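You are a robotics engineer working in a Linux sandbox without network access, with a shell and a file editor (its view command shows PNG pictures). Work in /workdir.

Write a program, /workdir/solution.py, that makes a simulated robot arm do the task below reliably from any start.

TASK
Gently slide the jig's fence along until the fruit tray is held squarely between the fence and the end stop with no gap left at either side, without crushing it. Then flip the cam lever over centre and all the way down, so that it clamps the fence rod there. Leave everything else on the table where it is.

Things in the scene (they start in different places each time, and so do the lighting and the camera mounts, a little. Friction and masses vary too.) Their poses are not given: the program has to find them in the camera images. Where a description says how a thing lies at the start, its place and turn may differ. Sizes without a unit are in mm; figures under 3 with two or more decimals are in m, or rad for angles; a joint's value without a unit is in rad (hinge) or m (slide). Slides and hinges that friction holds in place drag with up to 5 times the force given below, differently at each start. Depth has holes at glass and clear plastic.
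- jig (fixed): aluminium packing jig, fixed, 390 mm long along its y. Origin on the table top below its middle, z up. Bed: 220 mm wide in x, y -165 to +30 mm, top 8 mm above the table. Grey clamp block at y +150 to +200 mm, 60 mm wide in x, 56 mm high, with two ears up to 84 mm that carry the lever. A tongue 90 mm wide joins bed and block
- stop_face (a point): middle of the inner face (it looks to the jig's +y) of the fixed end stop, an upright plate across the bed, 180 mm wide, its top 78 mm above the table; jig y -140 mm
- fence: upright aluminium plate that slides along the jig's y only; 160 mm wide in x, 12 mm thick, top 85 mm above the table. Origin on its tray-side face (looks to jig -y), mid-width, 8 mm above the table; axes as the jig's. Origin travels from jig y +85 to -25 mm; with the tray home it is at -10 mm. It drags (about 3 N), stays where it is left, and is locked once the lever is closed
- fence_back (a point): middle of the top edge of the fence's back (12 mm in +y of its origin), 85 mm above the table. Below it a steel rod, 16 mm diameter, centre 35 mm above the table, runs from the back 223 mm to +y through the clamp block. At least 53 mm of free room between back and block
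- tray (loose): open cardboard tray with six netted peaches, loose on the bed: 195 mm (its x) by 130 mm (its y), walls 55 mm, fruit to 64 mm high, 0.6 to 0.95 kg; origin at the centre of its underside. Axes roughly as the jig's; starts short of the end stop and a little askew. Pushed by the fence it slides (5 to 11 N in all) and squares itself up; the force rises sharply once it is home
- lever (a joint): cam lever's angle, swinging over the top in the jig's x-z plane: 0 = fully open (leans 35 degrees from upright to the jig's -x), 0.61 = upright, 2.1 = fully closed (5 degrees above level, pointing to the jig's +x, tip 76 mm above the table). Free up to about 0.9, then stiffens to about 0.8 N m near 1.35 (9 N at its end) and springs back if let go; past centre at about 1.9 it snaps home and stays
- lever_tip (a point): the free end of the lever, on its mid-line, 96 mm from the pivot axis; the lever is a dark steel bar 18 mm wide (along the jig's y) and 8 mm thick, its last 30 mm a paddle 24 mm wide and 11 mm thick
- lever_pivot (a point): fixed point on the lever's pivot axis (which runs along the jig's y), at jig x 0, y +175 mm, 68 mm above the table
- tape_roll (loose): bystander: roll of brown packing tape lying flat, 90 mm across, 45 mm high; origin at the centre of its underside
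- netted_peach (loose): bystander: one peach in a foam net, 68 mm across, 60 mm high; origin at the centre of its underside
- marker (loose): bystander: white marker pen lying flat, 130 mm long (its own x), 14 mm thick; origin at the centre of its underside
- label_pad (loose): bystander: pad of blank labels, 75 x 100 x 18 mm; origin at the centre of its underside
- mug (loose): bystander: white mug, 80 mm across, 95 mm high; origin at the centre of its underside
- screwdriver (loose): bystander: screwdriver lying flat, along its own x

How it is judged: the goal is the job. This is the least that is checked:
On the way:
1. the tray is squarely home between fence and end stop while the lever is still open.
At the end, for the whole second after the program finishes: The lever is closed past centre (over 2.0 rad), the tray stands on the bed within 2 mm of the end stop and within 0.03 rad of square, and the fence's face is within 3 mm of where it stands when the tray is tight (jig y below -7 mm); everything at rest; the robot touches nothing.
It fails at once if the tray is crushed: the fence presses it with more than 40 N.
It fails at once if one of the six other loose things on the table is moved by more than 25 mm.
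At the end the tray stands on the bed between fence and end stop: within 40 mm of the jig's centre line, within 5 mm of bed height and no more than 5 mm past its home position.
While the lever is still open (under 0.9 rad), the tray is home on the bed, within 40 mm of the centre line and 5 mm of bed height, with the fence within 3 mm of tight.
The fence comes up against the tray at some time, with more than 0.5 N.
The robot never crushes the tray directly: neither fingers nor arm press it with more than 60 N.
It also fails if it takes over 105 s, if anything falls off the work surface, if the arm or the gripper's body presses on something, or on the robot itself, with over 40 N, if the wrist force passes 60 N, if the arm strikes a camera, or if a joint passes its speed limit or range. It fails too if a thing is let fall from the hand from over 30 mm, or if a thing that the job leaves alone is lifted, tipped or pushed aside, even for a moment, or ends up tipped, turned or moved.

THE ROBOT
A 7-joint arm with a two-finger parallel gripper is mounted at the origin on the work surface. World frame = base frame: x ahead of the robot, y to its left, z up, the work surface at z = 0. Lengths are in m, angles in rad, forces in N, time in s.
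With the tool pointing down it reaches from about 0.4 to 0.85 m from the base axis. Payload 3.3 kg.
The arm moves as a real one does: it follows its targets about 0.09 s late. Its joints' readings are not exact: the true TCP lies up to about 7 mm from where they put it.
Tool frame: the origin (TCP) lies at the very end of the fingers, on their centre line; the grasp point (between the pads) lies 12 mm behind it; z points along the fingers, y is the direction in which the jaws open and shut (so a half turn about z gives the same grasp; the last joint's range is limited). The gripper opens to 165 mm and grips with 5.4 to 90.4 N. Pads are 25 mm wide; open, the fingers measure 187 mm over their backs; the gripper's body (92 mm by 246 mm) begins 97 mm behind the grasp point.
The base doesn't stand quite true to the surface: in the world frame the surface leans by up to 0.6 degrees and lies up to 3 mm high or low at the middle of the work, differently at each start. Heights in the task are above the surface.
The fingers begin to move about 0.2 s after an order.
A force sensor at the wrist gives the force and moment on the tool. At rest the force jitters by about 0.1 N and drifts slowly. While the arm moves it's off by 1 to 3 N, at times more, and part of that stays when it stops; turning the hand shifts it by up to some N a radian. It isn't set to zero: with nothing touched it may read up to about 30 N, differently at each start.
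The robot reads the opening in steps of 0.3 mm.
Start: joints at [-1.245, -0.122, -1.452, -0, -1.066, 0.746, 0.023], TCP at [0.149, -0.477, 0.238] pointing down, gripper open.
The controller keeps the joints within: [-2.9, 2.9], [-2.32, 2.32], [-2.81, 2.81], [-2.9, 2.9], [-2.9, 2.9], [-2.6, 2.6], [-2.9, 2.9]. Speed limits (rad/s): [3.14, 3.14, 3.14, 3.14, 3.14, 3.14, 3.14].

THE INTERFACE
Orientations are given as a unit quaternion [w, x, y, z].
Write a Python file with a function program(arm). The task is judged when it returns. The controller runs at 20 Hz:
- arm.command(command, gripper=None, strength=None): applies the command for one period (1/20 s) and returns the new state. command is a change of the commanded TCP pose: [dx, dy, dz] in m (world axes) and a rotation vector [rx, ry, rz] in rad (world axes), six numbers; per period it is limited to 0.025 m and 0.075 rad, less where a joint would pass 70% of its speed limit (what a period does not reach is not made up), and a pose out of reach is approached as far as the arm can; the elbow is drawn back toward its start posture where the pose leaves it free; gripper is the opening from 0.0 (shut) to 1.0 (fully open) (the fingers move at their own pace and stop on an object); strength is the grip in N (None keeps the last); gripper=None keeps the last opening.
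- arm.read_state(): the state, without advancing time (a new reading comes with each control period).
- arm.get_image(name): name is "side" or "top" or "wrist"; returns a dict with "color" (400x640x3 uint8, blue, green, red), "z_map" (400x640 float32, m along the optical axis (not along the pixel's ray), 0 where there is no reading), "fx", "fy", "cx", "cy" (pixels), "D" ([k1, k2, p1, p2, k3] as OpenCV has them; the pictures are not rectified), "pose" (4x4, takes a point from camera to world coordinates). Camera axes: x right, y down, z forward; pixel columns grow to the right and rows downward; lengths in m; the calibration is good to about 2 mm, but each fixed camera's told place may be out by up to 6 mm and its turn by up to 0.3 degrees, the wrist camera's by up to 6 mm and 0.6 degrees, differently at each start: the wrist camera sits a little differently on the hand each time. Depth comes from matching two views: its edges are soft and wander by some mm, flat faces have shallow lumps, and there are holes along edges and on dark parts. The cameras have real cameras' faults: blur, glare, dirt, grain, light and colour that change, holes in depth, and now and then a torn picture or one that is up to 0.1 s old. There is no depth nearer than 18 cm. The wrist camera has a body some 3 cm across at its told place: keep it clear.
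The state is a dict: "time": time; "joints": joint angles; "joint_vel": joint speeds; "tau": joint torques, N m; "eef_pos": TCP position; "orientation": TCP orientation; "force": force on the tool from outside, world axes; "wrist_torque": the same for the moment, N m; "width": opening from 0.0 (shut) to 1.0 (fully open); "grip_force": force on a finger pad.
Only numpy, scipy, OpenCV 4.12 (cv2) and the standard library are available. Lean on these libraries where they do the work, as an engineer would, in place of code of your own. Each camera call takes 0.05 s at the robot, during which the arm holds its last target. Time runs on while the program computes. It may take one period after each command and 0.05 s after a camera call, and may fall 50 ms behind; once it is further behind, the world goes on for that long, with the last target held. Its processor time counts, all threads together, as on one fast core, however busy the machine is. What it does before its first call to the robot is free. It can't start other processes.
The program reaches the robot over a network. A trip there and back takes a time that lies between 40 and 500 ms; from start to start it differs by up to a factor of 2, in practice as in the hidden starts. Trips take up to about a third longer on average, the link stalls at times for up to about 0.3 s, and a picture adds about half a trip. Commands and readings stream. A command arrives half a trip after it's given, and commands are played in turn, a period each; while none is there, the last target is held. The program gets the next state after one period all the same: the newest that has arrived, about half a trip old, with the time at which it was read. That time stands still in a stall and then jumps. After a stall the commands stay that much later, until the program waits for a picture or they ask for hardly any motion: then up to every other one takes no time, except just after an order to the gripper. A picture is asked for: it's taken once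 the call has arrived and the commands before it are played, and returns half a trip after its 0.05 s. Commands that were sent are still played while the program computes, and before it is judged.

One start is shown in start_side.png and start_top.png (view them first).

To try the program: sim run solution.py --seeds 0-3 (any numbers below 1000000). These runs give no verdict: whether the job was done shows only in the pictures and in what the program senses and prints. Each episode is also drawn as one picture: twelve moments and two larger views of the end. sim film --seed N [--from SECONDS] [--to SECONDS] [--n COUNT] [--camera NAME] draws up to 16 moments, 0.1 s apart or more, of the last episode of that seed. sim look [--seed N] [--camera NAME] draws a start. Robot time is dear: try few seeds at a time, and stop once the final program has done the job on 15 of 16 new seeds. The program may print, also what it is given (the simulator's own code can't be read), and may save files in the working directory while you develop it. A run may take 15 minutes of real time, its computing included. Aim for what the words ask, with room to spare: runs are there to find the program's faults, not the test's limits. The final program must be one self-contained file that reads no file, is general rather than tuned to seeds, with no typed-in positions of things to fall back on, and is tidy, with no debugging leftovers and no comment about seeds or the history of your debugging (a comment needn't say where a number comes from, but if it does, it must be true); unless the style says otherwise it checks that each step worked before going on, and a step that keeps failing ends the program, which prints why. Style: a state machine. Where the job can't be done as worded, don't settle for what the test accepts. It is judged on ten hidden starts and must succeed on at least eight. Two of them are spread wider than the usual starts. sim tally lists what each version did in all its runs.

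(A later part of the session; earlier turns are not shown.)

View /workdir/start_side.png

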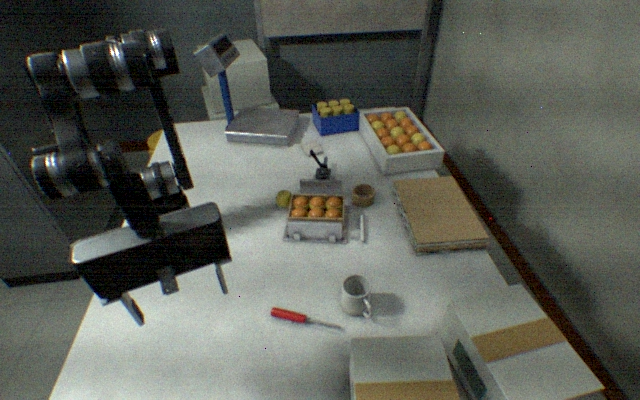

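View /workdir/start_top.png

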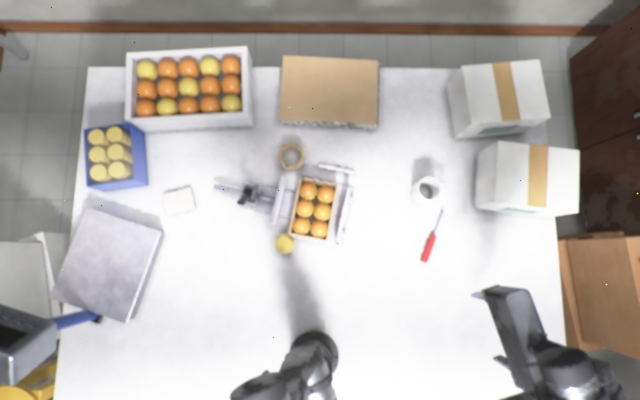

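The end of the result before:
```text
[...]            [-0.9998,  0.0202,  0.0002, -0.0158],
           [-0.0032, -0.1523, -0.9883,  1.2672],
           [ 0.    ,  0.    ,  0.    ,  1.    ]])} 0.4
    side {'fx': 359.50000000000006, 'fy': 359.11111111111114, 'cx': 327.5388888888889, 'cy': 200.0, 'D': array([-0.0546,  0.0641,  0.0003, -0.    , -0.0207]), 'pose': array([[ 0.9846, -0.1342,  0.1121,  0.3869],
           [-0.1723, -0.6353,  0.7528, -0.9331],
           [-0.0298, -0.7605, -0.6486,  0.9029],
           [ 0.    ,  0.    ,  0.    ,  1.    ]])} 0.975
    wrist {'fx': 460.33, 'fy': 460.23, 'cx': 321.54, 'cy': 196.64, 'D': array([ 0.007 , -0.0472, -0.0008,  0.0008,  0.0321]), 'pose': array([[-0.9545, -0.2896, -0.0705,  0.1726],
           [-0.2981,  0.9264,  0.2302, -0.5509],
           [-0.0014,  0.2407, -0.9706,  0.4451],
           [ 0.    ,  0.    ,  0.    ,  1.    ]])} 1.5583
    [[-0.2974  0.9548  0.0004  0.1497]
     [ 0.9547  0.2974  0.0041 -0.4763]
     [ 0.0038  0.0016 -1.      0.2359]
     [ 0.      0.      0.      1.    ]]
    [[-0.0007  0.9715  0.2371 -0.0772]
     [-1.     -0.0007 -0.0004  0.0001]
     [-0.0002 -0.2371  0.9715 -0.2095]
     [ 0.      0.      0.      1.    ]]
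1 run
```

```bash
cd /workdir; cat > vis.py <<'E'
import numpy as np, cv2, pickle
def cloud(im):
    K=np.array([[im['fx'],0,im['cx']],[0,im['fy'],im['cy']],[0,0,1]])
    u,v=np.meshgrid(np.arange(640.),np.arange(400.))
    n=cv2.undistortPoints(np.stack([u,v],-1).reshape(-1,1,2),K,np.array(im['D'])).reshape(400,640,2)
    z=im['z_map']; P=np.dstack([n*z[...,None],z])
    return P@im['pose'][:3,:3].T+im['pose'][:3,3], z>0
def hcol(im,lo=-0.01,hi=0.16):
    P,ok=cloud(im)
    c=cv2.applyColorMap(np.clip((P[...,2]-lo)/(hi-lo)*255,0,255).astype(np.uint8),cv2.COLORMAP_TURBO); c[~ok]=0
    return c
E
python3 -c "
from vis import *
o=pickle.load(open('d/p0.pkl','rb'))
t=o['top']; z=lambda a:cv2.resize(a[120:270,200:440],None,fx=640/240,fy=400/150,interpolation=cv2.INTER_NEAREST)
s=cv2.resize(o['side']['color'][190:340,40:280],(640,400),interpolation=cv2.INTER_CUBIC)
s2=cv2.resize(o['side']['color'][150:275,270:470],(640,400),interpolation=cv2.INTER_CUBIC)
cv2.imwrite('m.png',np.vstack([np.hstack([z(t['color']),z(hcol(t))]),np.hstack([o['wrist']['color'],hcol(o['wrist'],-0.02,0.35)]),np.hstack([s,s2])]))"
```

View /workdir/m.png

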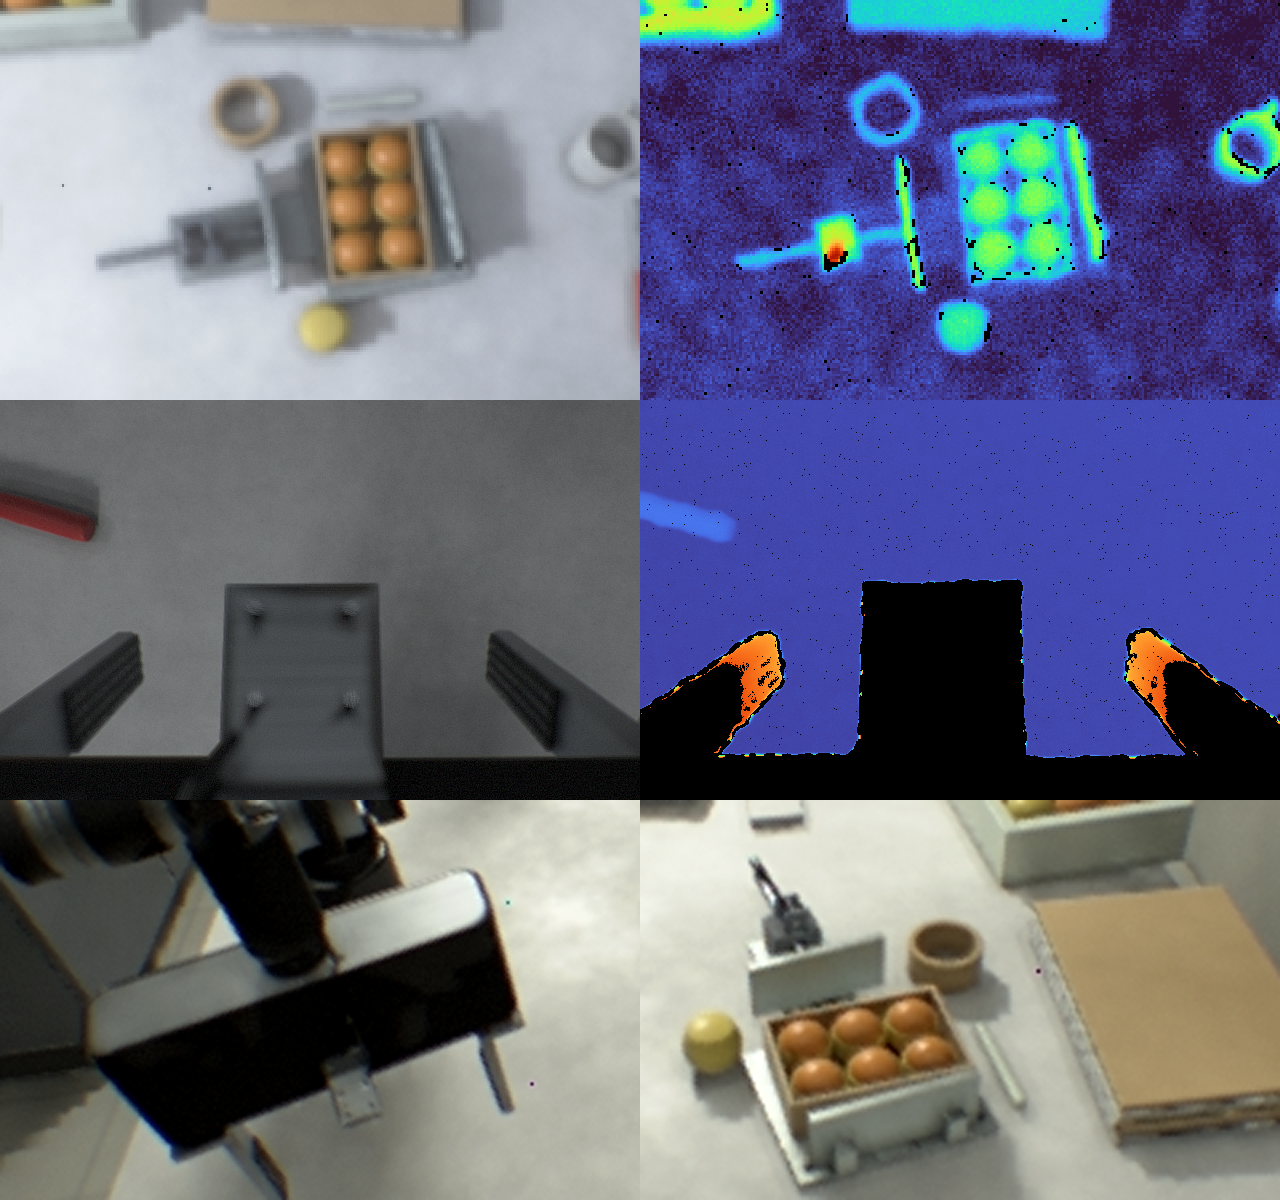

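```bash
cd /workdir; python3 -c "
from vis import *
from scipy.spatial.transform import Rotation as R
np.set_printoptions(precision=4,suppress=True)
o=pickle.load(open('d/p0.pkl','rb')); s=o['s']
Rm=R.from_quat(s['orientation'],scalar_first=True).as_matrix()
P,ok=cloud(o['side']); Q=(P[ok]-s['eef_pos'])@Rm
m=(abs(Q[:,0])<.12)&(abs(Q[:,1])<.15)&(Q[:,2]>-.25)&(Q[:,2]<.03); Q=Q[m]
P,ok=cloud(o['wrist']); W=(P[ok]-s['eef_pos'])@Rm; W=W[W[:,2]<.03]
im=np.full((640,1280,3),255,np.uint8)
for g in range(-300,301,20):
  c=(200,200,200) if g%100 else (100,100,100)
  for off in (320,960): cv2.line(im,(off+2*g,0),(off+2*g,640),c) if abs(g)<160 else 0
  cv2.line(im,(0,560+2*g),(1280,560+2*g),c)
for A,c in((Q,(0,0,255)),(W,(255,0,0))):
  for p in A*2000: 
    cv2.circle(im,(int(320+p[0]),int(560+p[2])),1,c); cv2.circle(im,(int(960+p[1]),int(560+p[2])),1,c)
cv2.imwrite('m.png',im)"
cat > p1.py <<'E'
import numpy as np, pickle, cv2, time
from scipy.spatial.transform import Rotation as R
def down(a): # tool x at heading a
    return R.from_matrix([[np.cos(a),np.sin(a),0],[np.sin(a),-np.cos(a),0],[0,0,-1]])
def program(arm):
    s=arm.read_state(); o={'log':[]}
    st={'p':s['eef_pos'].copy(),'r':R.from_quat(s['orientation'],scalar_first=True)}
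    def cmd(c,g=None):
        s=arm.command(c,gripper=g); o['log'].append((st['p'].copy(),s)); return s
    def move(p,r,g=None):
        d=np.array(p)-st['p']; w=(r*st['r'].inv()).as_rotvec()
        n=int(max(np.linalg.norm(d)/.01,np.linalg.norm(w)/.035,6))
        k=np.diff((1-np.cos(np.linspace(0,np.pi,n+1)))/2)
        for f in k: st['p']=st['p']+d*f; cmd(np.r_[d*f,w*f],g)
        st['r']=r
        for i in range(8): cmd(np.zeros(6))
    def snap(k):
        o[k]=arm.get_image('wrist'); o[k+'_s']=s=arm.read_state(); print(k,s['time'],s['eef_pos']-st['p'],s['joints'].round(2),s['force'].round(1))
    o['top']=arm.get_image('top')
    move([.54,0.05,.26],down(np.pi)); snap('w0')
    move([.56,0.10,.22],down(np.pi/2),0.0); snap('w1')
    o['side']=arm.get_image('side')
    move([.56,-0.02,.22],down(np.pi/2)); snap('w2')
    pickle.dump(o,open('d/p1_%d.pkl'%int(time.time()*10%1e6),'wb'))
E
sim run p1.py --seeds 1-3; ls d
```

View /workdir/m.png

```text
seed 1: ran (11.48 s)
  peaks (forces smoothed over 0.04 s; joint_speed as a share of its limit): {'wrist_N': 2.84, 'joint_speed': 0.38}
  printed:
    w0 4.65 [-0.00116953 -0.00121845  0.00263801] [ 0.11 -0.02 -1.32 -0.   -1.03  0.81  0.11] [ 1.8 -6.2 -3.7]
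    w1 7.8333 [-0.00038742 -0.00079432  0.00265563] [ 0.2   0.05 -1.33 -0.   -0.99  0.78  1.77] [ 0.9 -8.1 -3.6]
    w2 10.0083 [-0.00082095 -0.00082776  0.00229618] [-0.01  0.02 -1.35 -0.   -1.    0.77  1.56] [ 0.8 -8.1 -3.8]
seed 2: ran (11.01 s)
  peaks (forces smoothed over 0.04 s; joint_speed as a share of its limit): {'wrist_N': 2.78, 'joint_speed': 0.38}
  printed:
    w0 4.4833 [-0.00063154 -0.00113342  0.00260053] [ 0.11 -0.02 -1.32 -0.   -1.03  0.81  0.11] [ -0.4  -2.5 -12. ]
    w1 7.575 [-0.00062673 -0.00090518  0.002628  ] [ 0.2   0.04 -1.33 -0.   -0.99  0.77  1.77] [ -0.4  -3.2 -12.2]
    w2 9.5583 [-0.00075259  0.00041581  0.00223805] [-0.01  0.02 -1.35 -0.   -1.    0.77  1.56] [ -0.4  -3.3 -12.1]
seed 3: ran (11.25 s)
  peaks (forces smoothed over 0.04 s; joint_speed as a share of its limit): {'wrist_N': 3.3, 'joint_speed': 0.37}
  printed:
    w0 4.5667 [-0.00141418 -0.0014261   0.00264625] [ 0.11 -0.02 -1.32 -0.   -1.03  0.81  0.12] [3.2 0.1 0.3]
    w1 7.775 [-0.00142495 -0.0011411   0.00264346] [ 0.2   0.04 -1.33 -0.   -0.99  0.78  1.77] [ 4.  -0.5  0. ]
    w2 9.7917 [-1.50784838e-03  8.61986894e-05  2.30927059e-03] [-0.01  0.02 -1.35 -0.   -1.    0.77  1.56] [ 4.  -0.2  0.2]
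seed 1 drawn, picture: /workdir/pics/film_4_1.png
seed 2 drawn, picture: /workdir/pics/film_4_2.png
seed 3 drawn, picture: /workdir/pics/film_4_3.png
3 run
p0.pkl
p1_151978.pkl
p1_151997.pkl
p1_152001.pkl
```

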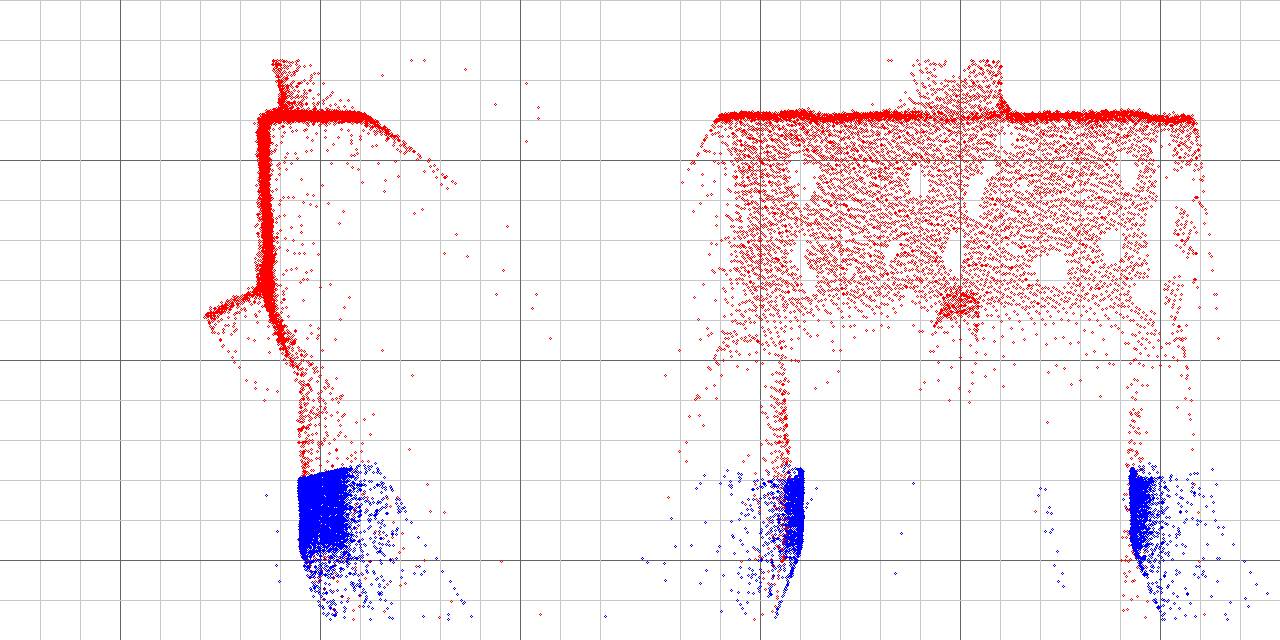

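```bash
cd /workdir; python3 -c "
from vis import *
import glob
rows=[]
fs=sorted(glob.glob('d/p1_*'))
for f in fs:
  o=pickle.load(open(f,'rb')); rows.append(np.hstack([o['w0']['color'],hcol(o['w0'])]))
rows.append(np.hstack([o['w1']['color'],hcol(o['w1'])]))
cv2.imwrite('m.png',np.vstack(rows))
np.set_printoptions(precision=4,suppress=True,linewidth=150)
for p,s in o['log'][::2]: print(round(s['time'],3),p,s['eef_pos'],s['force'].round(1),round(s['width'],3))
"
```

View /workdir/m.png

```text
0.45 [ 0.1499 -0.476   0.2359] [ 0.1497 -0.4763  0.2359] [ 1.2 -7.9 -3.5] 1.001
0.55 [ 0.1517 -0.4736  0.236 ] [ 0.1497 -0.4763  0.2359] [ 1.2 -7.9 -3.5] 1.001
0.65 [ 0.1554 -0.4687  0.2362] [ 0.1497 -0.4763  0.2359] [ 1.3 -7.9 -3.7] 1.001
0.75 [ 0.1607 -0.4614  0.2366] [ 0.1497 -0.4763  0.2359] [ 1.2 -7.7 -3.8] 1.001
0.85 [ 0.1679 -0.4518  0.237 ] [ 0.1498 -0.4763  0.2359] [ 0.9 -8.  -3.6] 1.001
0.95 [ 0.1766 -0.44    0.2375] [ 0.1512 -0.4756  0.2366] [ 1.1 -8.5 -3.7] 1.001
1.05 [ 0.187  -0.4261  0.2382] [ 0.1538 -0.4717  0.2377] [ 0.5 -8.5 -3.2] 1.001
1.15 [ 0.1988 -0.4101  0.2389] [ 0.1582 -0.4653  0.2384] [ 0.3 -8.7 -4.5] 1.001
1.25 [ 0.2119 -0.3924  0.2397] [ 0.1646 -0.4566  0.2392] [ 1.1 -8.3 -3.6] 1.001
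1.35 [ 0.2264 -0.3729  0.2406] [ 0.1727 -0.4456  0.2399] [ 1.  -8.3 -3.4] 1.001
1.442 [ 0.2419 -0.352   0.2416] [ 0.1811 -0.4342  0.2406] [ 2.8 -7.3 -4.3] 1.001
1.55 [ 0.2584 -0.3298  0.2426] [ 0.1926 -0.4188  0.2413] [ 1.1 -7.6 -3.6] 1.001
1.65 [ 0.2756 -0.3065  0.2437] [ 0.205  -0.402   0.2421] [ 0.6 -6.7 -4.1] 1.001
1.75 [ 0.2936 -0.2823  0.2448] [ 0.2188 -0.3834  0.243 ] [ 0.9 -7.5 -4.3] 1.001
1.85 [ 0.312  -0.2575  0.2459] [ 0.2338 -0.3632  0.244 ] [ 2.  -7.3 -1.5] 1.001
1.942 [ 0.3307 -0.2322  0.2471] [ 0.2485 -0.3434  0.245 ] [ 3.1 -6.4 -4.3] 1.001
2.05 [ 0.3496 -0.2068  0.2482] [ 0.2668 -0.3188  0.2461] [ 1.4 -7.3 -3.4] 1.001
2.15 [ 0.3684 -0.1814  0.2494] [ 0.2844 -0.2951  0.2472] [ 2.  -6.  -4.2] 1.001
2.25 [ 0.387  -0.1564  0.2505] [ 0.3026 -0.2706  0.2484] [ 3.2 -7.  -4.5] 1.001
2.35 [ 0.4051 -0.1318  0.2517] [ 0.3214 -0.2457  0.2494] [ 1.8 -6.8 -2.6] 1.001
2.442 [ 0.4228 -0.1081  0.2528] [ 0.338  -0.222   0.2495] [ 1.1 -7.8 -3.7] 1.001
2.55 [ 0.4397 -0.0853  0.2538] [ 0.3564 -0.1933  0.2503] [ 1.7 -6.5 -4.7] 1.001
2.642 [ 0.4557 -0.0637  0.2548] [ 0.3724 -0.1696  0.2514] [ 2.4 -6.5 -3.2] 1.001
2.75 [ 0.4707 -0.0435  0.2557] [ 0.3928 -0.1424  0.2527] [ 1.7 -7.2 -2.1] 1.001
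2.85 [ 0.4845 -0.0248  0.2566] [ 0.4115 -0.1183  0.2538] [ 2.5 -6.9 -3.7] 1.001
2.95 [ 0.497  -0.008   0.2573] [ 0.4291 -0.0951  0.2549] [ 0.7 -7.  -3.5] 1.001
3.05 [0.5081 0.007  0.258 ] [ 0.4453 -0.0729  0.2559] [ 1.8 -7.7 -4.6] 1.001
3.15 [0.5176 0.0199 0.2586] [ 0.4606 -0.052   0.2569] [ 2.4 -6.2 -3. ] 1.001
3.233 [0.5256 0.0306 0.2591] [ 0.4726 -0.0357  0.2577] [ 2.7 -5.7 -4.9] 1.001
3.35 [0.5319 0.039  0.2595] [ 0.488  -0.0148  0.2586] [ 1.1 -6.9 -4.1] 1.001
3.45 [0.5364 0.0451 0.2598] [0.4997 0.0012 0.2594] [ 2.  -5.6 -3.1] 1.001
3.55 [0.5391 0.0488 0.2599] [0.5104 0.0148 0.2603] [ 1.7 -5.5 -4.3] 1.001
3.642 [0.54 0.05 0.26] [0.5192 0.0251 0.2611] [ 2.8 -6.  -4.9] 1.001
3.75 [0.54 0.05 0.26] [0.5275 0.0349 0.2617] [ 3.2 -5.6 -3.8] 1.001
3.85 [0.54 0.05 0.26] [0.5332 0.0417 0.2621] [ 2.4 -5.4 -4.2] 1.001
3.95 [0.54 0.05 0.26] [0.537  0.0462 0.2623] [ 1.5 -5.9 -4.6] 1.001
4.042 [0.54 0.05 0.26] [0.5388 0.0484 0.2624] [ 2.  -5.3 -3.8] 1.001
4.75 [0.5401 0.0503 0.2598] [0.5388 0.0488 0.2626] [ 1.8 -5.8 -3.8] 1.001
4.842 [0.5404 0.051  0.2592] [0.5389 0.0489 0.2626] [ 1.8 -6.1 -3.9] 1.001
4.942 [0.5409 0.0523 0.2582] [0.539  0.0489 0.2626] [ 2.  -5.9 -3.8] 1.001
5.05 [0.5416 0.054  0.2568] [0.5391 0.0489 0.2626] [ 1.7 -6.1 -3.7] 1.001
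5.15 [0.5424 0.0561 0.2551] [0.5392 0.0491 0.2626] [ 1.9 -6.2 -3.3] 1.001
5.25 [0.5435 0.0586 0.2531] [0.539  0.0495 0.2624] [ 1.5 -5.9 -4.3] 0.974
5.35 [0.5446 0.0615 0.2508] [0.5399 0.0505 0.2619] [ 1.7 -6.8 -3.6] 0.84
5.45 [0.5458 0.0646 0.2483] [0.5408 0.0519 0.2611] [ 2.  -6.3 -3.9] 0.683
5.533 [0.5472 0.068  0.2456] [0.5417 0.0533 0.2603] [ 2.2 -6.4 -3.2] 0.549
5.65 [0.5486 0.0714 0.2428] [0.5432 0.0557 0.2588] [ 2.4 -6.4 -4.3] 0.362
5.742 [0.55  0.075 0.24 ] [0.5445 0.058  0.2572] [ 1.7 -6.  -3.8] 0.214
5.85 [0.5514 0.0786 0.2372] [0.5458 0.061  0.2546] [ 1.9 -6.7 -3.8] 0.048
5.942 [0.5528 0.082  0.2344] [0.547  0.0639 0.2522] [ 1.6 -6.9 -4. ] 0.006
6.05 [0.5542 0.0854 0.2317] [0.5485 0.0676 0.2493] [ 2.2 -7.7 -3. ] 0.002
6.15 [0.5554 0.0885 0.2292] [0.5499 0.0712 0.2465] [ 2.2 -6.9 -3.8] 0.002
6.25 [0.5565 0.0914 0.2269] [0.5514 0.0747 0.2436] [ 1.8 -6.6 -3. ] 0.002
6.35 [0.5576 0.0939 0.2249] [0.5528 0.0783 0.2408] [ 1.2 -7.6 -4.2] 0.002
6.45 [0.5584 0.096  0.2232] [0.5542 0.0818 0.238 ] [ 2.  -7.8 -4.2] 0.002
6.55 [0.5591 0.0977 0.2218] [0.5555 0.0852 0.2354] [ 1.2 -7.  -3.2] 0.002
6.65 [0.5596 0.099  0.2208] [0.5566 0.0885 0.233 ] [ 1.2 -8.5 -3.7] 0.002
6.742 [0.5599 0.0997 0.2202] [0.5576 0.0914 0.231 ] [ 1.2 -8.7 -3.1] 0.002
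6.85 [0.56 0.1  0.22] [0.5585 0.0947 0.229 ] [ 0.9 -7.  -4.2] 0.002
6.95 [0.56 0.1  0.22] [0.5594 0.0965 0.2275] [ 0.2 -7.7 -3.6] 0.002
7.05 [0.56 0.1  0.22] [0.5603 0.098  0.2263] [ 1.4 -8.1 -4.1] 0.002
7.15 [0.56 0.1  0.22] [0.561  0.099  0.2254] [ 0.8 -7.5 -3.4] 0.002
7.25 [0.56 0.1  0.22] [0.5616 0.0995 0.2245] [ 1.2 -8.1 -4.2] 0.002
8.525 [0.56  0.092 0.22 ] [0.5594 0.0992 0.2226] [ 1.  -8.1 -3.6] 0.002
8.625 [0.56 0.07 0.22] [0.5594 0.0992 0.2226] [ 1.2 -8.4 -3.5] 0.002
8.725 [0.56 0.04 0.22] [0.5594 0.0991 0.2226] [ 1.1 -8.1 -3.6] 0.002
8.825 [0.56 0.01 0.22] [0.5594 0.0991 0.2226] [ 0.9 -8.2 -3.3] 0.002
8.925 [ 0.56  -0.012  0.22 ] [0.5594 0.0958 0.2218] [ 0.5 -5.4 -4.2] 0.002
9.025 [ 0.56 -0.02  0.22] [0.5594 0.0796 0.221 ] [ 0.7 -6.7 -4.2] 0.002
9.117 [ 0.56 -0.02  0.22] [0.5596 0.0552 0.221 ] [ 0.7 -7.3 -3.3] 0.002
9.225 [ 0.56 -0.02  0.22] [0.5596 0.022  0.2211] [ 2.2 -8.1 -3.3] 0.002
9.325 [ 0.56 -0.02  0.22] [ 0.5595 -0.008   0.2212] [  0.5 -12.9  -3.5] 0.002
9.425 [ 0.56 -0.02  0.22] [ 0.5592 -0.022   0.2211] [  0.6 -10.4  -3.6] 0.002
```

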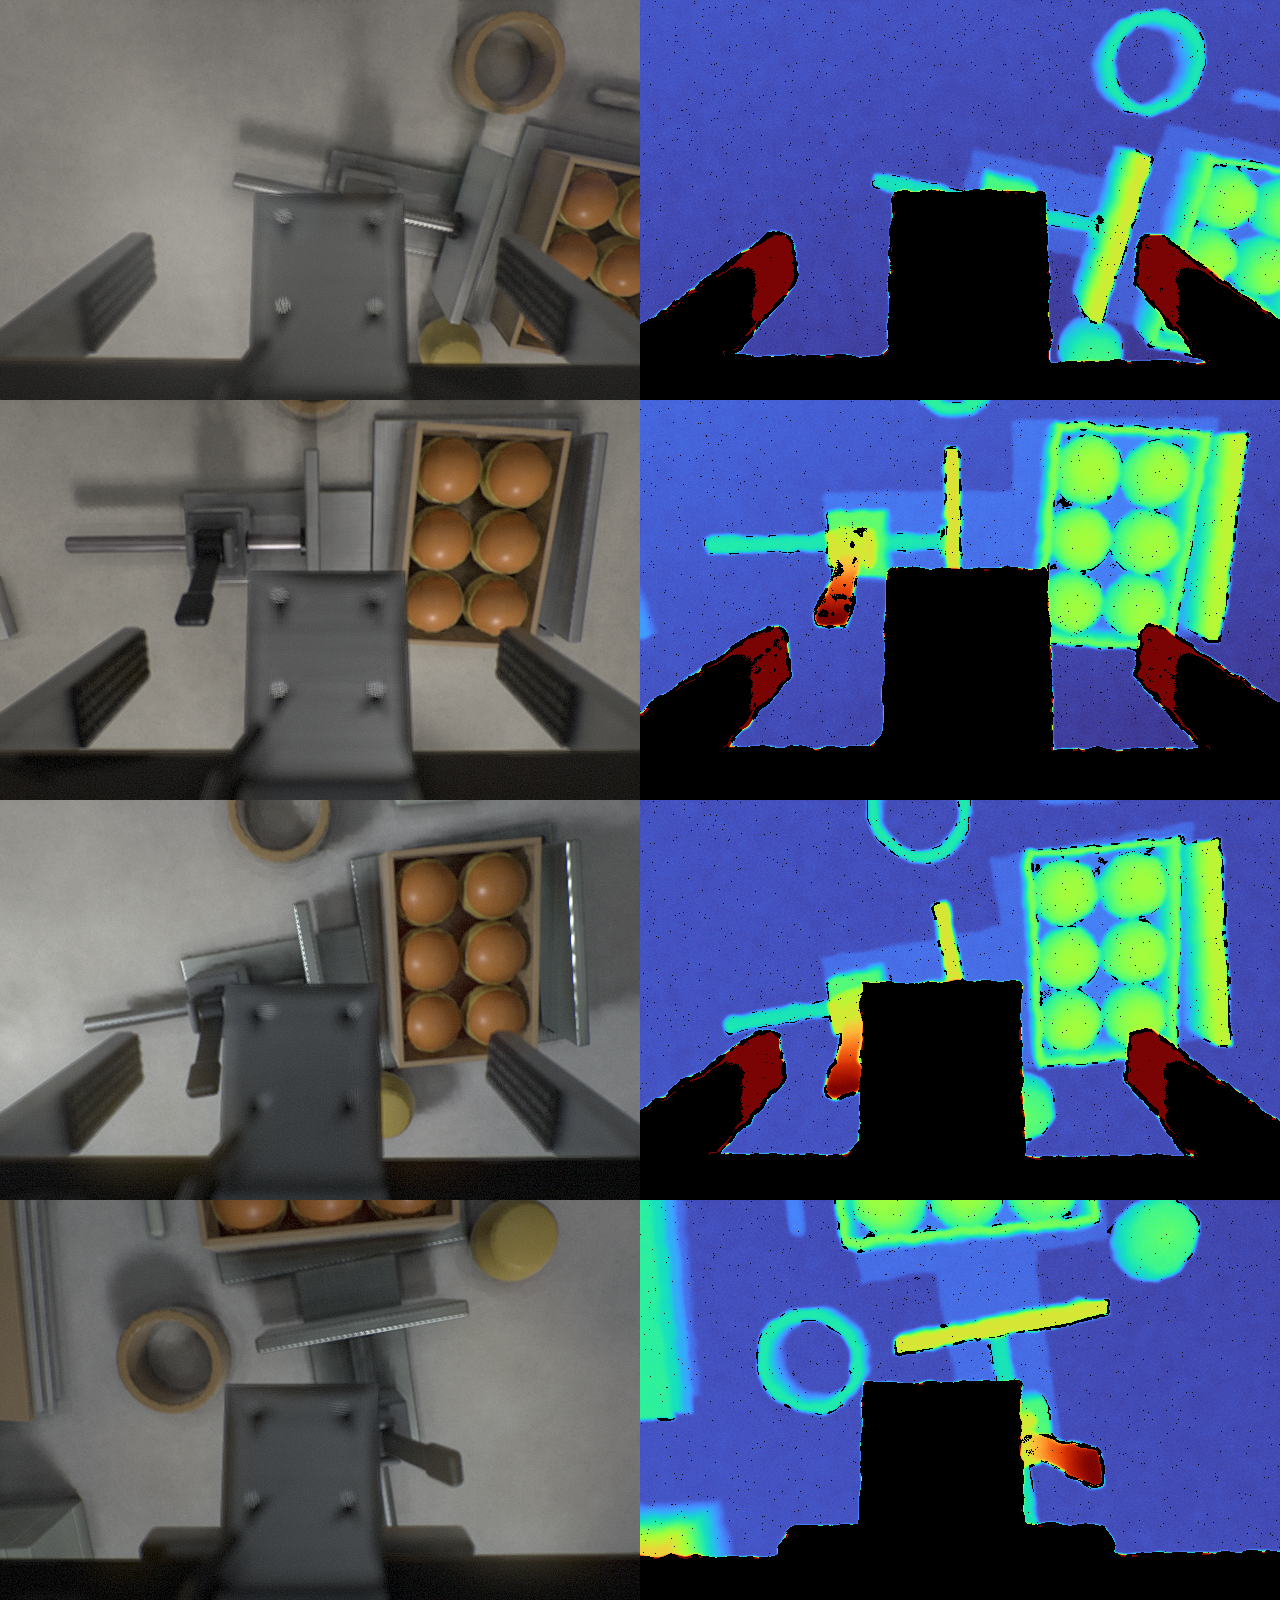

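```bash
cd /workdir; cat > per.py <<'E'
import numpy as np, cv2
from vis import cloud
def level(P):
    t=P[np.abs(P[:,2])<0.02][::5]; A=np.c_[t[:,:2],np.ones(len(t))]; keep=np.ones(len(t),bool)
    for tol in (.008,.005,.003,.003):
        c=np.linalg.lstsq(A[keep],t[keep,2],rcond=None)[0]; keep=np.abs(A@c-t[:,2])<tol
    return c
E
python3 -c "
from vis import *; from per import *
import glob
from scipy.spatial.transform import Rotation as R
np.set_printoptions(precision=4,suppress=True,linewidth=150)
fs=sorted(glob.glob('d/p1_*'))
for f in fs:
  o=pickle.load(open(f,'rb'))
  for k in ('w0','w1','w2'):
    s=o[k+'_s'];T=np.eye(4);T[:3,:3]=R.from_quat(s['orientation'],scalar_first=True).as_matrix(); T[:3,3]=s['eef_pos']
    P,ok=cloud(o[k]); X=np.linalg.inv(T)@o[k]['pose']; print(k,X[:3,3],X[:3,2],level(P[ok]),level(P[ok])@[.55,0,1])
    if k=='w0':
      Q=(P[ok]-T[:3,3])@T[:3,:3]; Q=Q[(Q[:,2]<-.008)&(Q[:,2]>-.035)]
      for sg in (1,-1):
        q=Q[Q[:,1]*sg>.06]; print(len(q),np.percentile(q[:,0],[2,10,25,50,90,98]),np.percentile(q[:,1]*sg,[2,10,25,50,90,98]))
o=pickle.load(open(fs[1],'rb')); P,ok=cloud(o['w0']); P=P[ok]; c=level(P); P[:,2]-=P[:,:2]@c[:2]+c[2]
P=P[P[:,2]<.17]
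im=np.zeros((1300,1500,3),np.uint8)
col=cv2.applyColorMap(np.clip(P[:,2]/.16*255,0,255).astype(np.uint8)[:,None],cv2.COLORMAP_TURBO)[:,0]
i=np.argsort(P[:,2]);P=P[i];col=col[i]
u=((.33-P[:,1])*2700).astype(int); v=((.72-P[:,0])*2700).astype(int); m=(u>0)&(u<1499)&(v>0)&(v<799)
for a in(0,1):
 for b in (0,1): im[v[m]+a,u[m]+b]=col[m]
v=(1270-P[:,2]*2700).astype(int); m=(u>0)&(u<1499)&(v<1300)&(abs(P[:,0]-.59)<.03); im[v[m],u[m]]=255
cv2.imwrite('m.png',im)"
```

View /workdir/m.png

```text
w0 [-0.0772 -0.     -0.2095] [ 0.2372 -0.0004  0.9715] [ 0.0118  0.0037 -0.0032] 0.0032957379465335633
1825 [-0.0082 -0.0078 -0.0067  0.0001  0.0126  0.0217] [0.0802 0.0806 0.0809 0.0814 0.088  0.0983]
1794 [-0.0081 -0.0075 -0.0059  0.0007  0.0127  0.0224] [0.0836 0.084  0.0844 0.0849 0.0911 0.1091]
w1 [-0.0772  0.     -0.2097] [ 0.2371 -0.0001  0.9715] [ 0.0073  0.0094 -0.0014] 0.002589419808864628
w2 [-0.0772  0.0002 -0.2094] [ 0.2371 -0.0005  0.9715] [ 0.0076  0.0067 -0.0013] 0.0028766042687460146
w0 [-0.0772 -0.     -0.2095] [ 0.2372 -0.0004  0.9715] [ 0.0171  0.0092 -0.0047] 0.00472267414007002
1621 [-0.0124 -0.0117 -0.0106 -0.003   0.0082  0.0196] [0.0815 0.0818 0.0821 0.0826 0.0895 0.1045]
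1737 [-0.0132 -0.0125 -0.0112 -0.0043  0.0081  0.0191] [0.0827 0.0831 0.0835 0.084  0.0902 0.106 ]
w1 [-0.0772  0.     -0.2097] [ 0.2371 -0.0002  0.9715] [ 0.0248  0.0082 -0.0093] 0.00428480530279241
w2 [-0.0773  0.0003 -0.2093] [ 0.2371 -0.0007  0.9715] [ 0.0253  0.0064 -0.009 ] 0.004888577258233046
w0 [-0.0773 -0.     -0.2096] [ 0.2366 -0.0003  0.9716] [-0.0008  0.0034  0.0048] 0.004307567302164449
1841 [-0.0098 -0.0093 -0.0081 -0.0009  0.0108  0.0224] [0.0853 0.0857 0.0862 0.0867 0.0934 0.1082]
1696 [-0.0106 -0.01   -0.0088 -0.0027  0.0096  0.016 ] [0.0788 0.0791 0.0794 0.0799 0.0859 0.0959]
w1 [-0.0772  0.0002 -0.2097] [0.2373 0.0007 0.9714] [0.0041 0.0048 0.0015] 0.0037686596023901705
w2 [-0.0777  0.0001 -0.2094] [ 0.2371 -0.0005  0.9715] [0.0045 0.0028 0.0019] 0.004369137240304922
```

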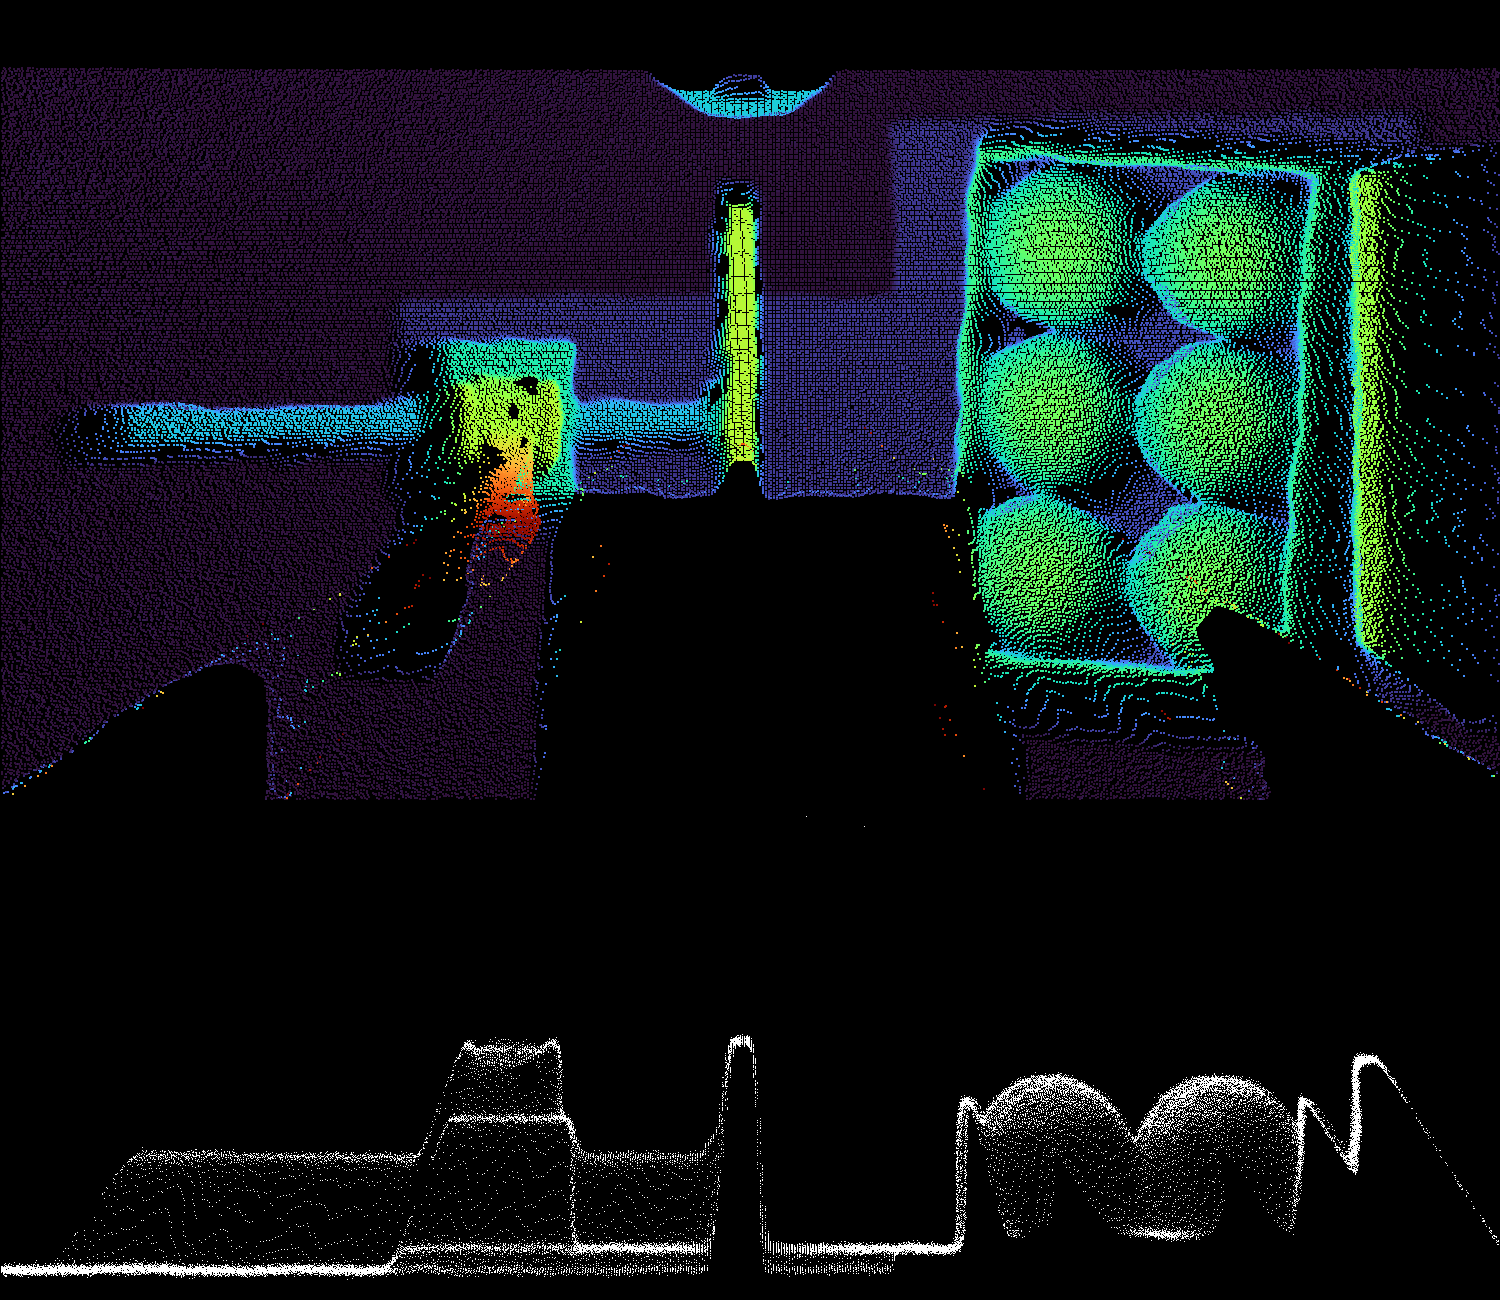

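```bash
cd /workdir; cat > solution.py <<'E'
"""Slide the jig's fence up to the fruit tray, then close the cam lever.

The top camera finds the jig and the wrist camera measures it. The shut fingers
push the fence until the force says that the tray is home, then sweep the lever
over and press it down. Both results are checked in wrist pictures.
Lengths are in m, angles in rad, forces in N, times in s.
"""
from dataclasses import dataclass, replace

import cv2
import numpy as np
from scipy.optimize import least_squares
from scipy.spatial.transform import Rotation

# The jig, in its own frame.
STOP_Y, STOP_TOP = -0.140, 0.078
BLOCK_Y = 0.150
FENCE_HOME, FENCE_OPEN = -0.010, 0.085
FENCE_THICK, FENCE_TOP = 0.012, 0.085
ROD_TOP = 0.043
PIVOT_Y, PIVOT_Z = 0.175, 0.068
LEVER_LENGTH, PADDLE_HALF = 0.096, 0.0055
LEVER_UPRIGHT, LEVER_CLOSED = 0.61, 2.1

# The robot. The jaws lie along the jig's y throughout.
PERIOD = 0.05
FINGER_HALF_X, FINGER_HALF_Y = 0.0125, 0.011
UP = np.array([0.0, 0.0, 1.0])

# The plan.
VIEW = (-0.065, 0.035, 0.26)     # TCP place from which the wrist camera sees the whole jig
CLEAR_Z = 0.20                   # TCP height that clears the upright lever
PUSH_Z = 0.064                   # midway between the rod's top and the fence's
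LEVER_RADIUS = 0.078             # where the fingertips bear on the paddle
SEAT_FORCE = 18.0                # on the tray, over and above the fence's own drag
MAX_ATTEMPTS = 3
TIME_LIMIT = 100.0


class StepFailed(Exception):
    """A step did not work; `resume` is the state to try again from (None: give up)."""

    def __init__(self, why, resume=None):
        super().__init__(why)
        self.resume = resume


# ---------------------------------------------------------------- perception

@dataclass
class Jig:
    """The jig's pose on the table plane z = plane . (x, y, 1), and the fence's place."""
    x: float
    y: float
    yaw: float
    plane: np.ndarray
    fence: float = np.nan

    @property
    def axes(self):
        normal = np.array([-self.plane[0], -self.plane[1], 1.0])
        lean = Rotation.align_vectors(normal / np.linalg.norm(normal), UP)[0]
        return (lean * Rotation.from_euler("z", self.yaw)).as_matrix()

    @property
    def origin(self):
        return np.array([self.x, self.y, self.plane @ (self.x, self.y, 1.0)])

    @property
    def hand(self):
        """Tool orientation: pointing down, with the camera on the jig's +x side."""
        return Rotation.from_matrix(self.axes * (-1.0, 1.0, -1.0))

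    def world(self, points):
        return self.origin + np.asarray(points) @ self.axes.T

    def local(self, points):
        return (points - self.origin) @ self.axes


def point_cloud(image):
    """World points of all pixels that have a depth reading."""
    rows, cols = np.nonzero(image["z_map"] > 0)
    if len(rows) < 1000:
        return np.empty((0, 3))
    matrix = np.array([[image["fx"], 0, image["cx"]], [0, image["fy"], image["cy"]], [0, 0, 1.0]])
    pixels = np.c_[cols, rows].astype(float)[:, None]
    rays = cv2.undistortPoints(pixels, matrix, np.asarray(image["D"], float))[:, 0]
    points = np.c_[rays, np.ones(len(rays))] * image["z_map"][rows, cols, None]
    pose = np.asarray(image["pose"])
    return points @ pose[:3, :3].T + pose[:3, 3]


def inside(points, x, y, z):
    """The points within a box, given as a (low, high) pair for each axis."""
    low, high = np.transpose([x, y, z])
    return points[np.all((points > low) & (points < high), axis=1)]


def table_plane(points):
    near = points[np.abs(points[:, 2]) < 0.025][::5]
    if len(near) < 500:
        raise ValueError("the table is not in the depth picture")
    basis = np.c_[near[:, :2], np.ones(len(near))]
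    plane = np.array([0.0, 0.0, np.median(near[:, 2])])
    for tolerance in (0.008, 0.005, 0.003, 0.003):
        keep = np.abs(basis @ plane - near[:, 2]) < tolerance
        plane = np.linalg.lstsq(basis[keep], near[keep, 2], rcond=None)[0]
    return plane


def jig_template(x, y):
    """Height of jig and tray at the jig-frame places x, y, and where it is known."""
    height, known = np.zeros(x.shape, np.float32), np.zeros(x.shape, np.float32)
    for half_width, y0, y1, top in (
            (0.125, -0.185, -0.160, 0.0),                # table beyond the end stop
            (0.115, -0.160, 0.000, 0.008),               # bed
            (0.075, 0.105, 0.260, 0.0),                  # table round the block
            (0.095, -0.125, 0.000, 0.055),               # tray and fruit
            (0.090, STOP_Y - 0.010, STOP_Y, 0.070),      # end stop
            (0.008, 0.105, 0.260, ROD_TOP),              # rod
            (0.030, BLOCK_Y, BLOCK_Y + 0.050, 0.070)):   # block and ears
        part = (np.abs(x) <= half_width) & (y >= y0) & (y <= y1)
        height[part], known[part] = top, 1.0
    return height, known


def locate_jig(points):
    """Rough pose of the jig: the best match of its height template within the arm's reach."""
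    cell, corner, shape, half = 0.005, np.array([0.10, -0.70]), (190, 280), 56
    far = corner + cell * np.array(shape)
    points = inside(points, (corner[0], far[0]), (corner[1], far[1]), (-0.03, 0.20))
    plane = table_plane(points)
    heights = np.clip(points[:, 2] - points[:, :2] @ plane[:2] - plane[2], 0.0, 0.08)
    index = np.ravel_multi_index(((points[:, :2] - corner) / cell).astype(int).T, shape, mode="clip")
    count = np.bincount(index, minlength=np.prod(shape)).reshape(shape)
    total = np.bincount(index, heights, np.prod(shape)).reshape(shape)
    grid = (total / np.maximum(count, 1)).astype(np.float32)
    grid = np.where(count > 0, grid, cv2.medianBlur(grid, 5))
    u, v = np.mgrid[-half:half + 1, -half:half + 1] * cell
    best_error, best = np.inf, None
    for yaw in np.radians(np.arange(-180, 180, 4)):
        c, s = np.cos(yaw), np.sin(yaw)
        height, known = jig_template(c * u + s * v, c * v - s * u)
        error = cv2.matchTemplate(grid, height, cv2.TM_SQDIFF, mask=known) / known.sum()
        lowest, _, (col, row), _ = cv2.minMaxLoc(error)
        if lowest < best_error:
            x, y = corner + cell * (np.array([row, col]) + half + 0.5)
            best_error, best = lowest, Jig(x, y, yaw, plane)
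    if np.sqrt(best_error) > 0.020:
        raise ValueError("nothing on the table matches the jig")
    return best


def camera_offset(points, state):
    """How far the wrist picture is displaced sideways (tool frame), judged by the open fingers."""
    hand = Rotation.from_quat(state["orientation"], scalar_first=True).as_matrix()
    tool = (points[points[:, 2] > state["eef_pos"][2] - 0.01] - state["eef_pos"]) @ hand
    left = inside(tool, (-0.03, 0.03), (0.065, 0.11), (-0.035, -0.008))
    right = inside(tool, (-0.03, 0.03), (-0.11, -0.065), (-0.035, -0.008))
    if min(len(left), len(right)) < 200:
        raise ValueError("the fingers are not in the wrist picture")
    near_side = np.percentile(np.r_[left[:, 0], right[:, 0]], 5)
    middle = (np.percentile(left[:, 1], 25) + np.percentile(right[:, 1], 75)) / 2
    return np.array([near_side + FINGER_HALF_X, middle, 0.0])


def fence_top(local):
    """Those jig-frame points that lie on the top of the fence."""
    top = inside(local, (-0.07, 0.07), (-0.03, 0.115), (FENCE_TOP - 0.006, FENCE_TOP + 0.008))
    if len(top) < 150:
        raise ValueError("the fence is not in the wrist picture")
    return top[np.abs(top[:, 1] - np.median(top[:, 1])) < 0.012]


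def measure_jig(points, jig):
    """Refine a rough pose on the stop's face, the block's face, the fence's top and the rod."""
    jig = replace(jig, plane=table_plane(points))
    points = inside(jig.local(points), (-0.11, 0.11), (-0.18, 0.30), (0.015, 0.10))
    points = jig.world(points)
    for slack in (0.016, 0.008, 0.005):
        local = jig.local(points)
        fence = fence_top(local)
        stop = inside(local, (-0.075, 0.075), (STOP_Y - slack, STOP_Y + slack), (0.067, 0.075))
        block = inside(local, (-0.027, 0.027), (BLOCK_Y - slack, BLOCK_Y + slack), (0.018, 0.050))
        block = block[np.abs(block[:, 0]) > 0.012]
        rod = inside(local, (-0.01 - slack, 0.01 + slack), (0.105, 0.27), (ROD_TOP - 0.005, ROD_TOP + 0.005))
        rod = rod[np.abs(rod[:, 1] - PIVOT_Y) > 0.035 + slack]
        if min(len(stop), len(block), len(rod)) < 25:
            raise ValueError("the end stop, block or rod is not in the wrist picture")

        def residuals(change):
            dx, dy, turn, fence_y = change
            across = [p[:, 1] - dy - turn * p[:, 0] - y for p, y in
                      ((stop, STOP_Y), (block, BLOCK_Y), (fence, fence_y + FENCE_THICK / 2))]
            along = rod[:, 0] - dx + turn * rod[:, 1]
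            return np.concatenate([part / np.sqrt(len(part)) for part in (*across, along)])

        dx, dy, turn, fence_y = least_squares(residuals, np.zeros(4), method="lm").x
        x, y, _ = jig.world((dx, dy, 0.0))
        jig = replace(jig, x=x, y=y, yaw=jig.yaw + turn, fence=fence_y)
    if abs(np.median(block[:, 1]) - np.median(stop[:, 1]) - (BLOCK_Y - STOP_Y)) > 0.006:
        raise ValueError("the wrist picture does not fit the jig")
    return jig
E
cat > t1.py <<'E'
from solution import *
import pickle,glob,time
np.set_printoptions(precision=4,suppress=True,linewidth=150)
for f in sorted(glob.glob('d/p1_*')):
  o=pickle.load(open(f,'rb')); t=time.process_time()
  j=locate_jig(point_cloud(o['top'])); print(j,time.process_time()-t)
  t=time.process_time(); P=point_cloud(o['w0']); print(camera_offset(P,o['w0_s']))
  try: print(measure_jig(P,j),time.process_time()-t)
  except ValueError as e: print(e)
E
python3 t1.py
```

```text
Jig(x=np.float64(0.47250000000000003), y=np.float64(-0.16749999999999998), yaw=np.float64(-0.20943951023931956), plane=array([ 0.0046,  0.0067, -0.0025]), fence=nan) 1.0829288559999999
[ 0.0045 -0.0017  0.    ]
the end stop, block or rod is not in the wrist picture
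Jig(x=np.float64(0.5625), y=np.float64(-0.04249999999999998), yaw=np.float64(0.0), plane=array([ 0.0089, -0.0009, -0.0018]), fence=nan) 1.1590650700000005
[-0.0001 -0.0007  0.    ]
Jig(x=np.float64(0.5667284282626622), y=np.float64(-0.031680166972025456), yaw=np.float64(0.007730735946536351), plane=array([ 0.0171,  0.0092, -0.0047]), fence=np.float64(0.08172283053297594)) 0.5018301199999993
Jig(x=np.float64(0.5425), y=np.float64(-0.02749999999999997), yaw=np.float64(0.20943951023931956), plane=array([-0.0092,  0.0043,  0.0015]), fence=nan) 1.1013682100000004
[0.0025 0.0034 0.    ]
Jig(x=np.float64(0.5390597532079081), y=np.float64(-0.027480680812739917), yaw=np.float64(0.1775230234064455), plane=array([-0.0008,  0.0035,  0.0047]), fence=np.float64(0.07517576129917633)) 0.3684283499999994
```

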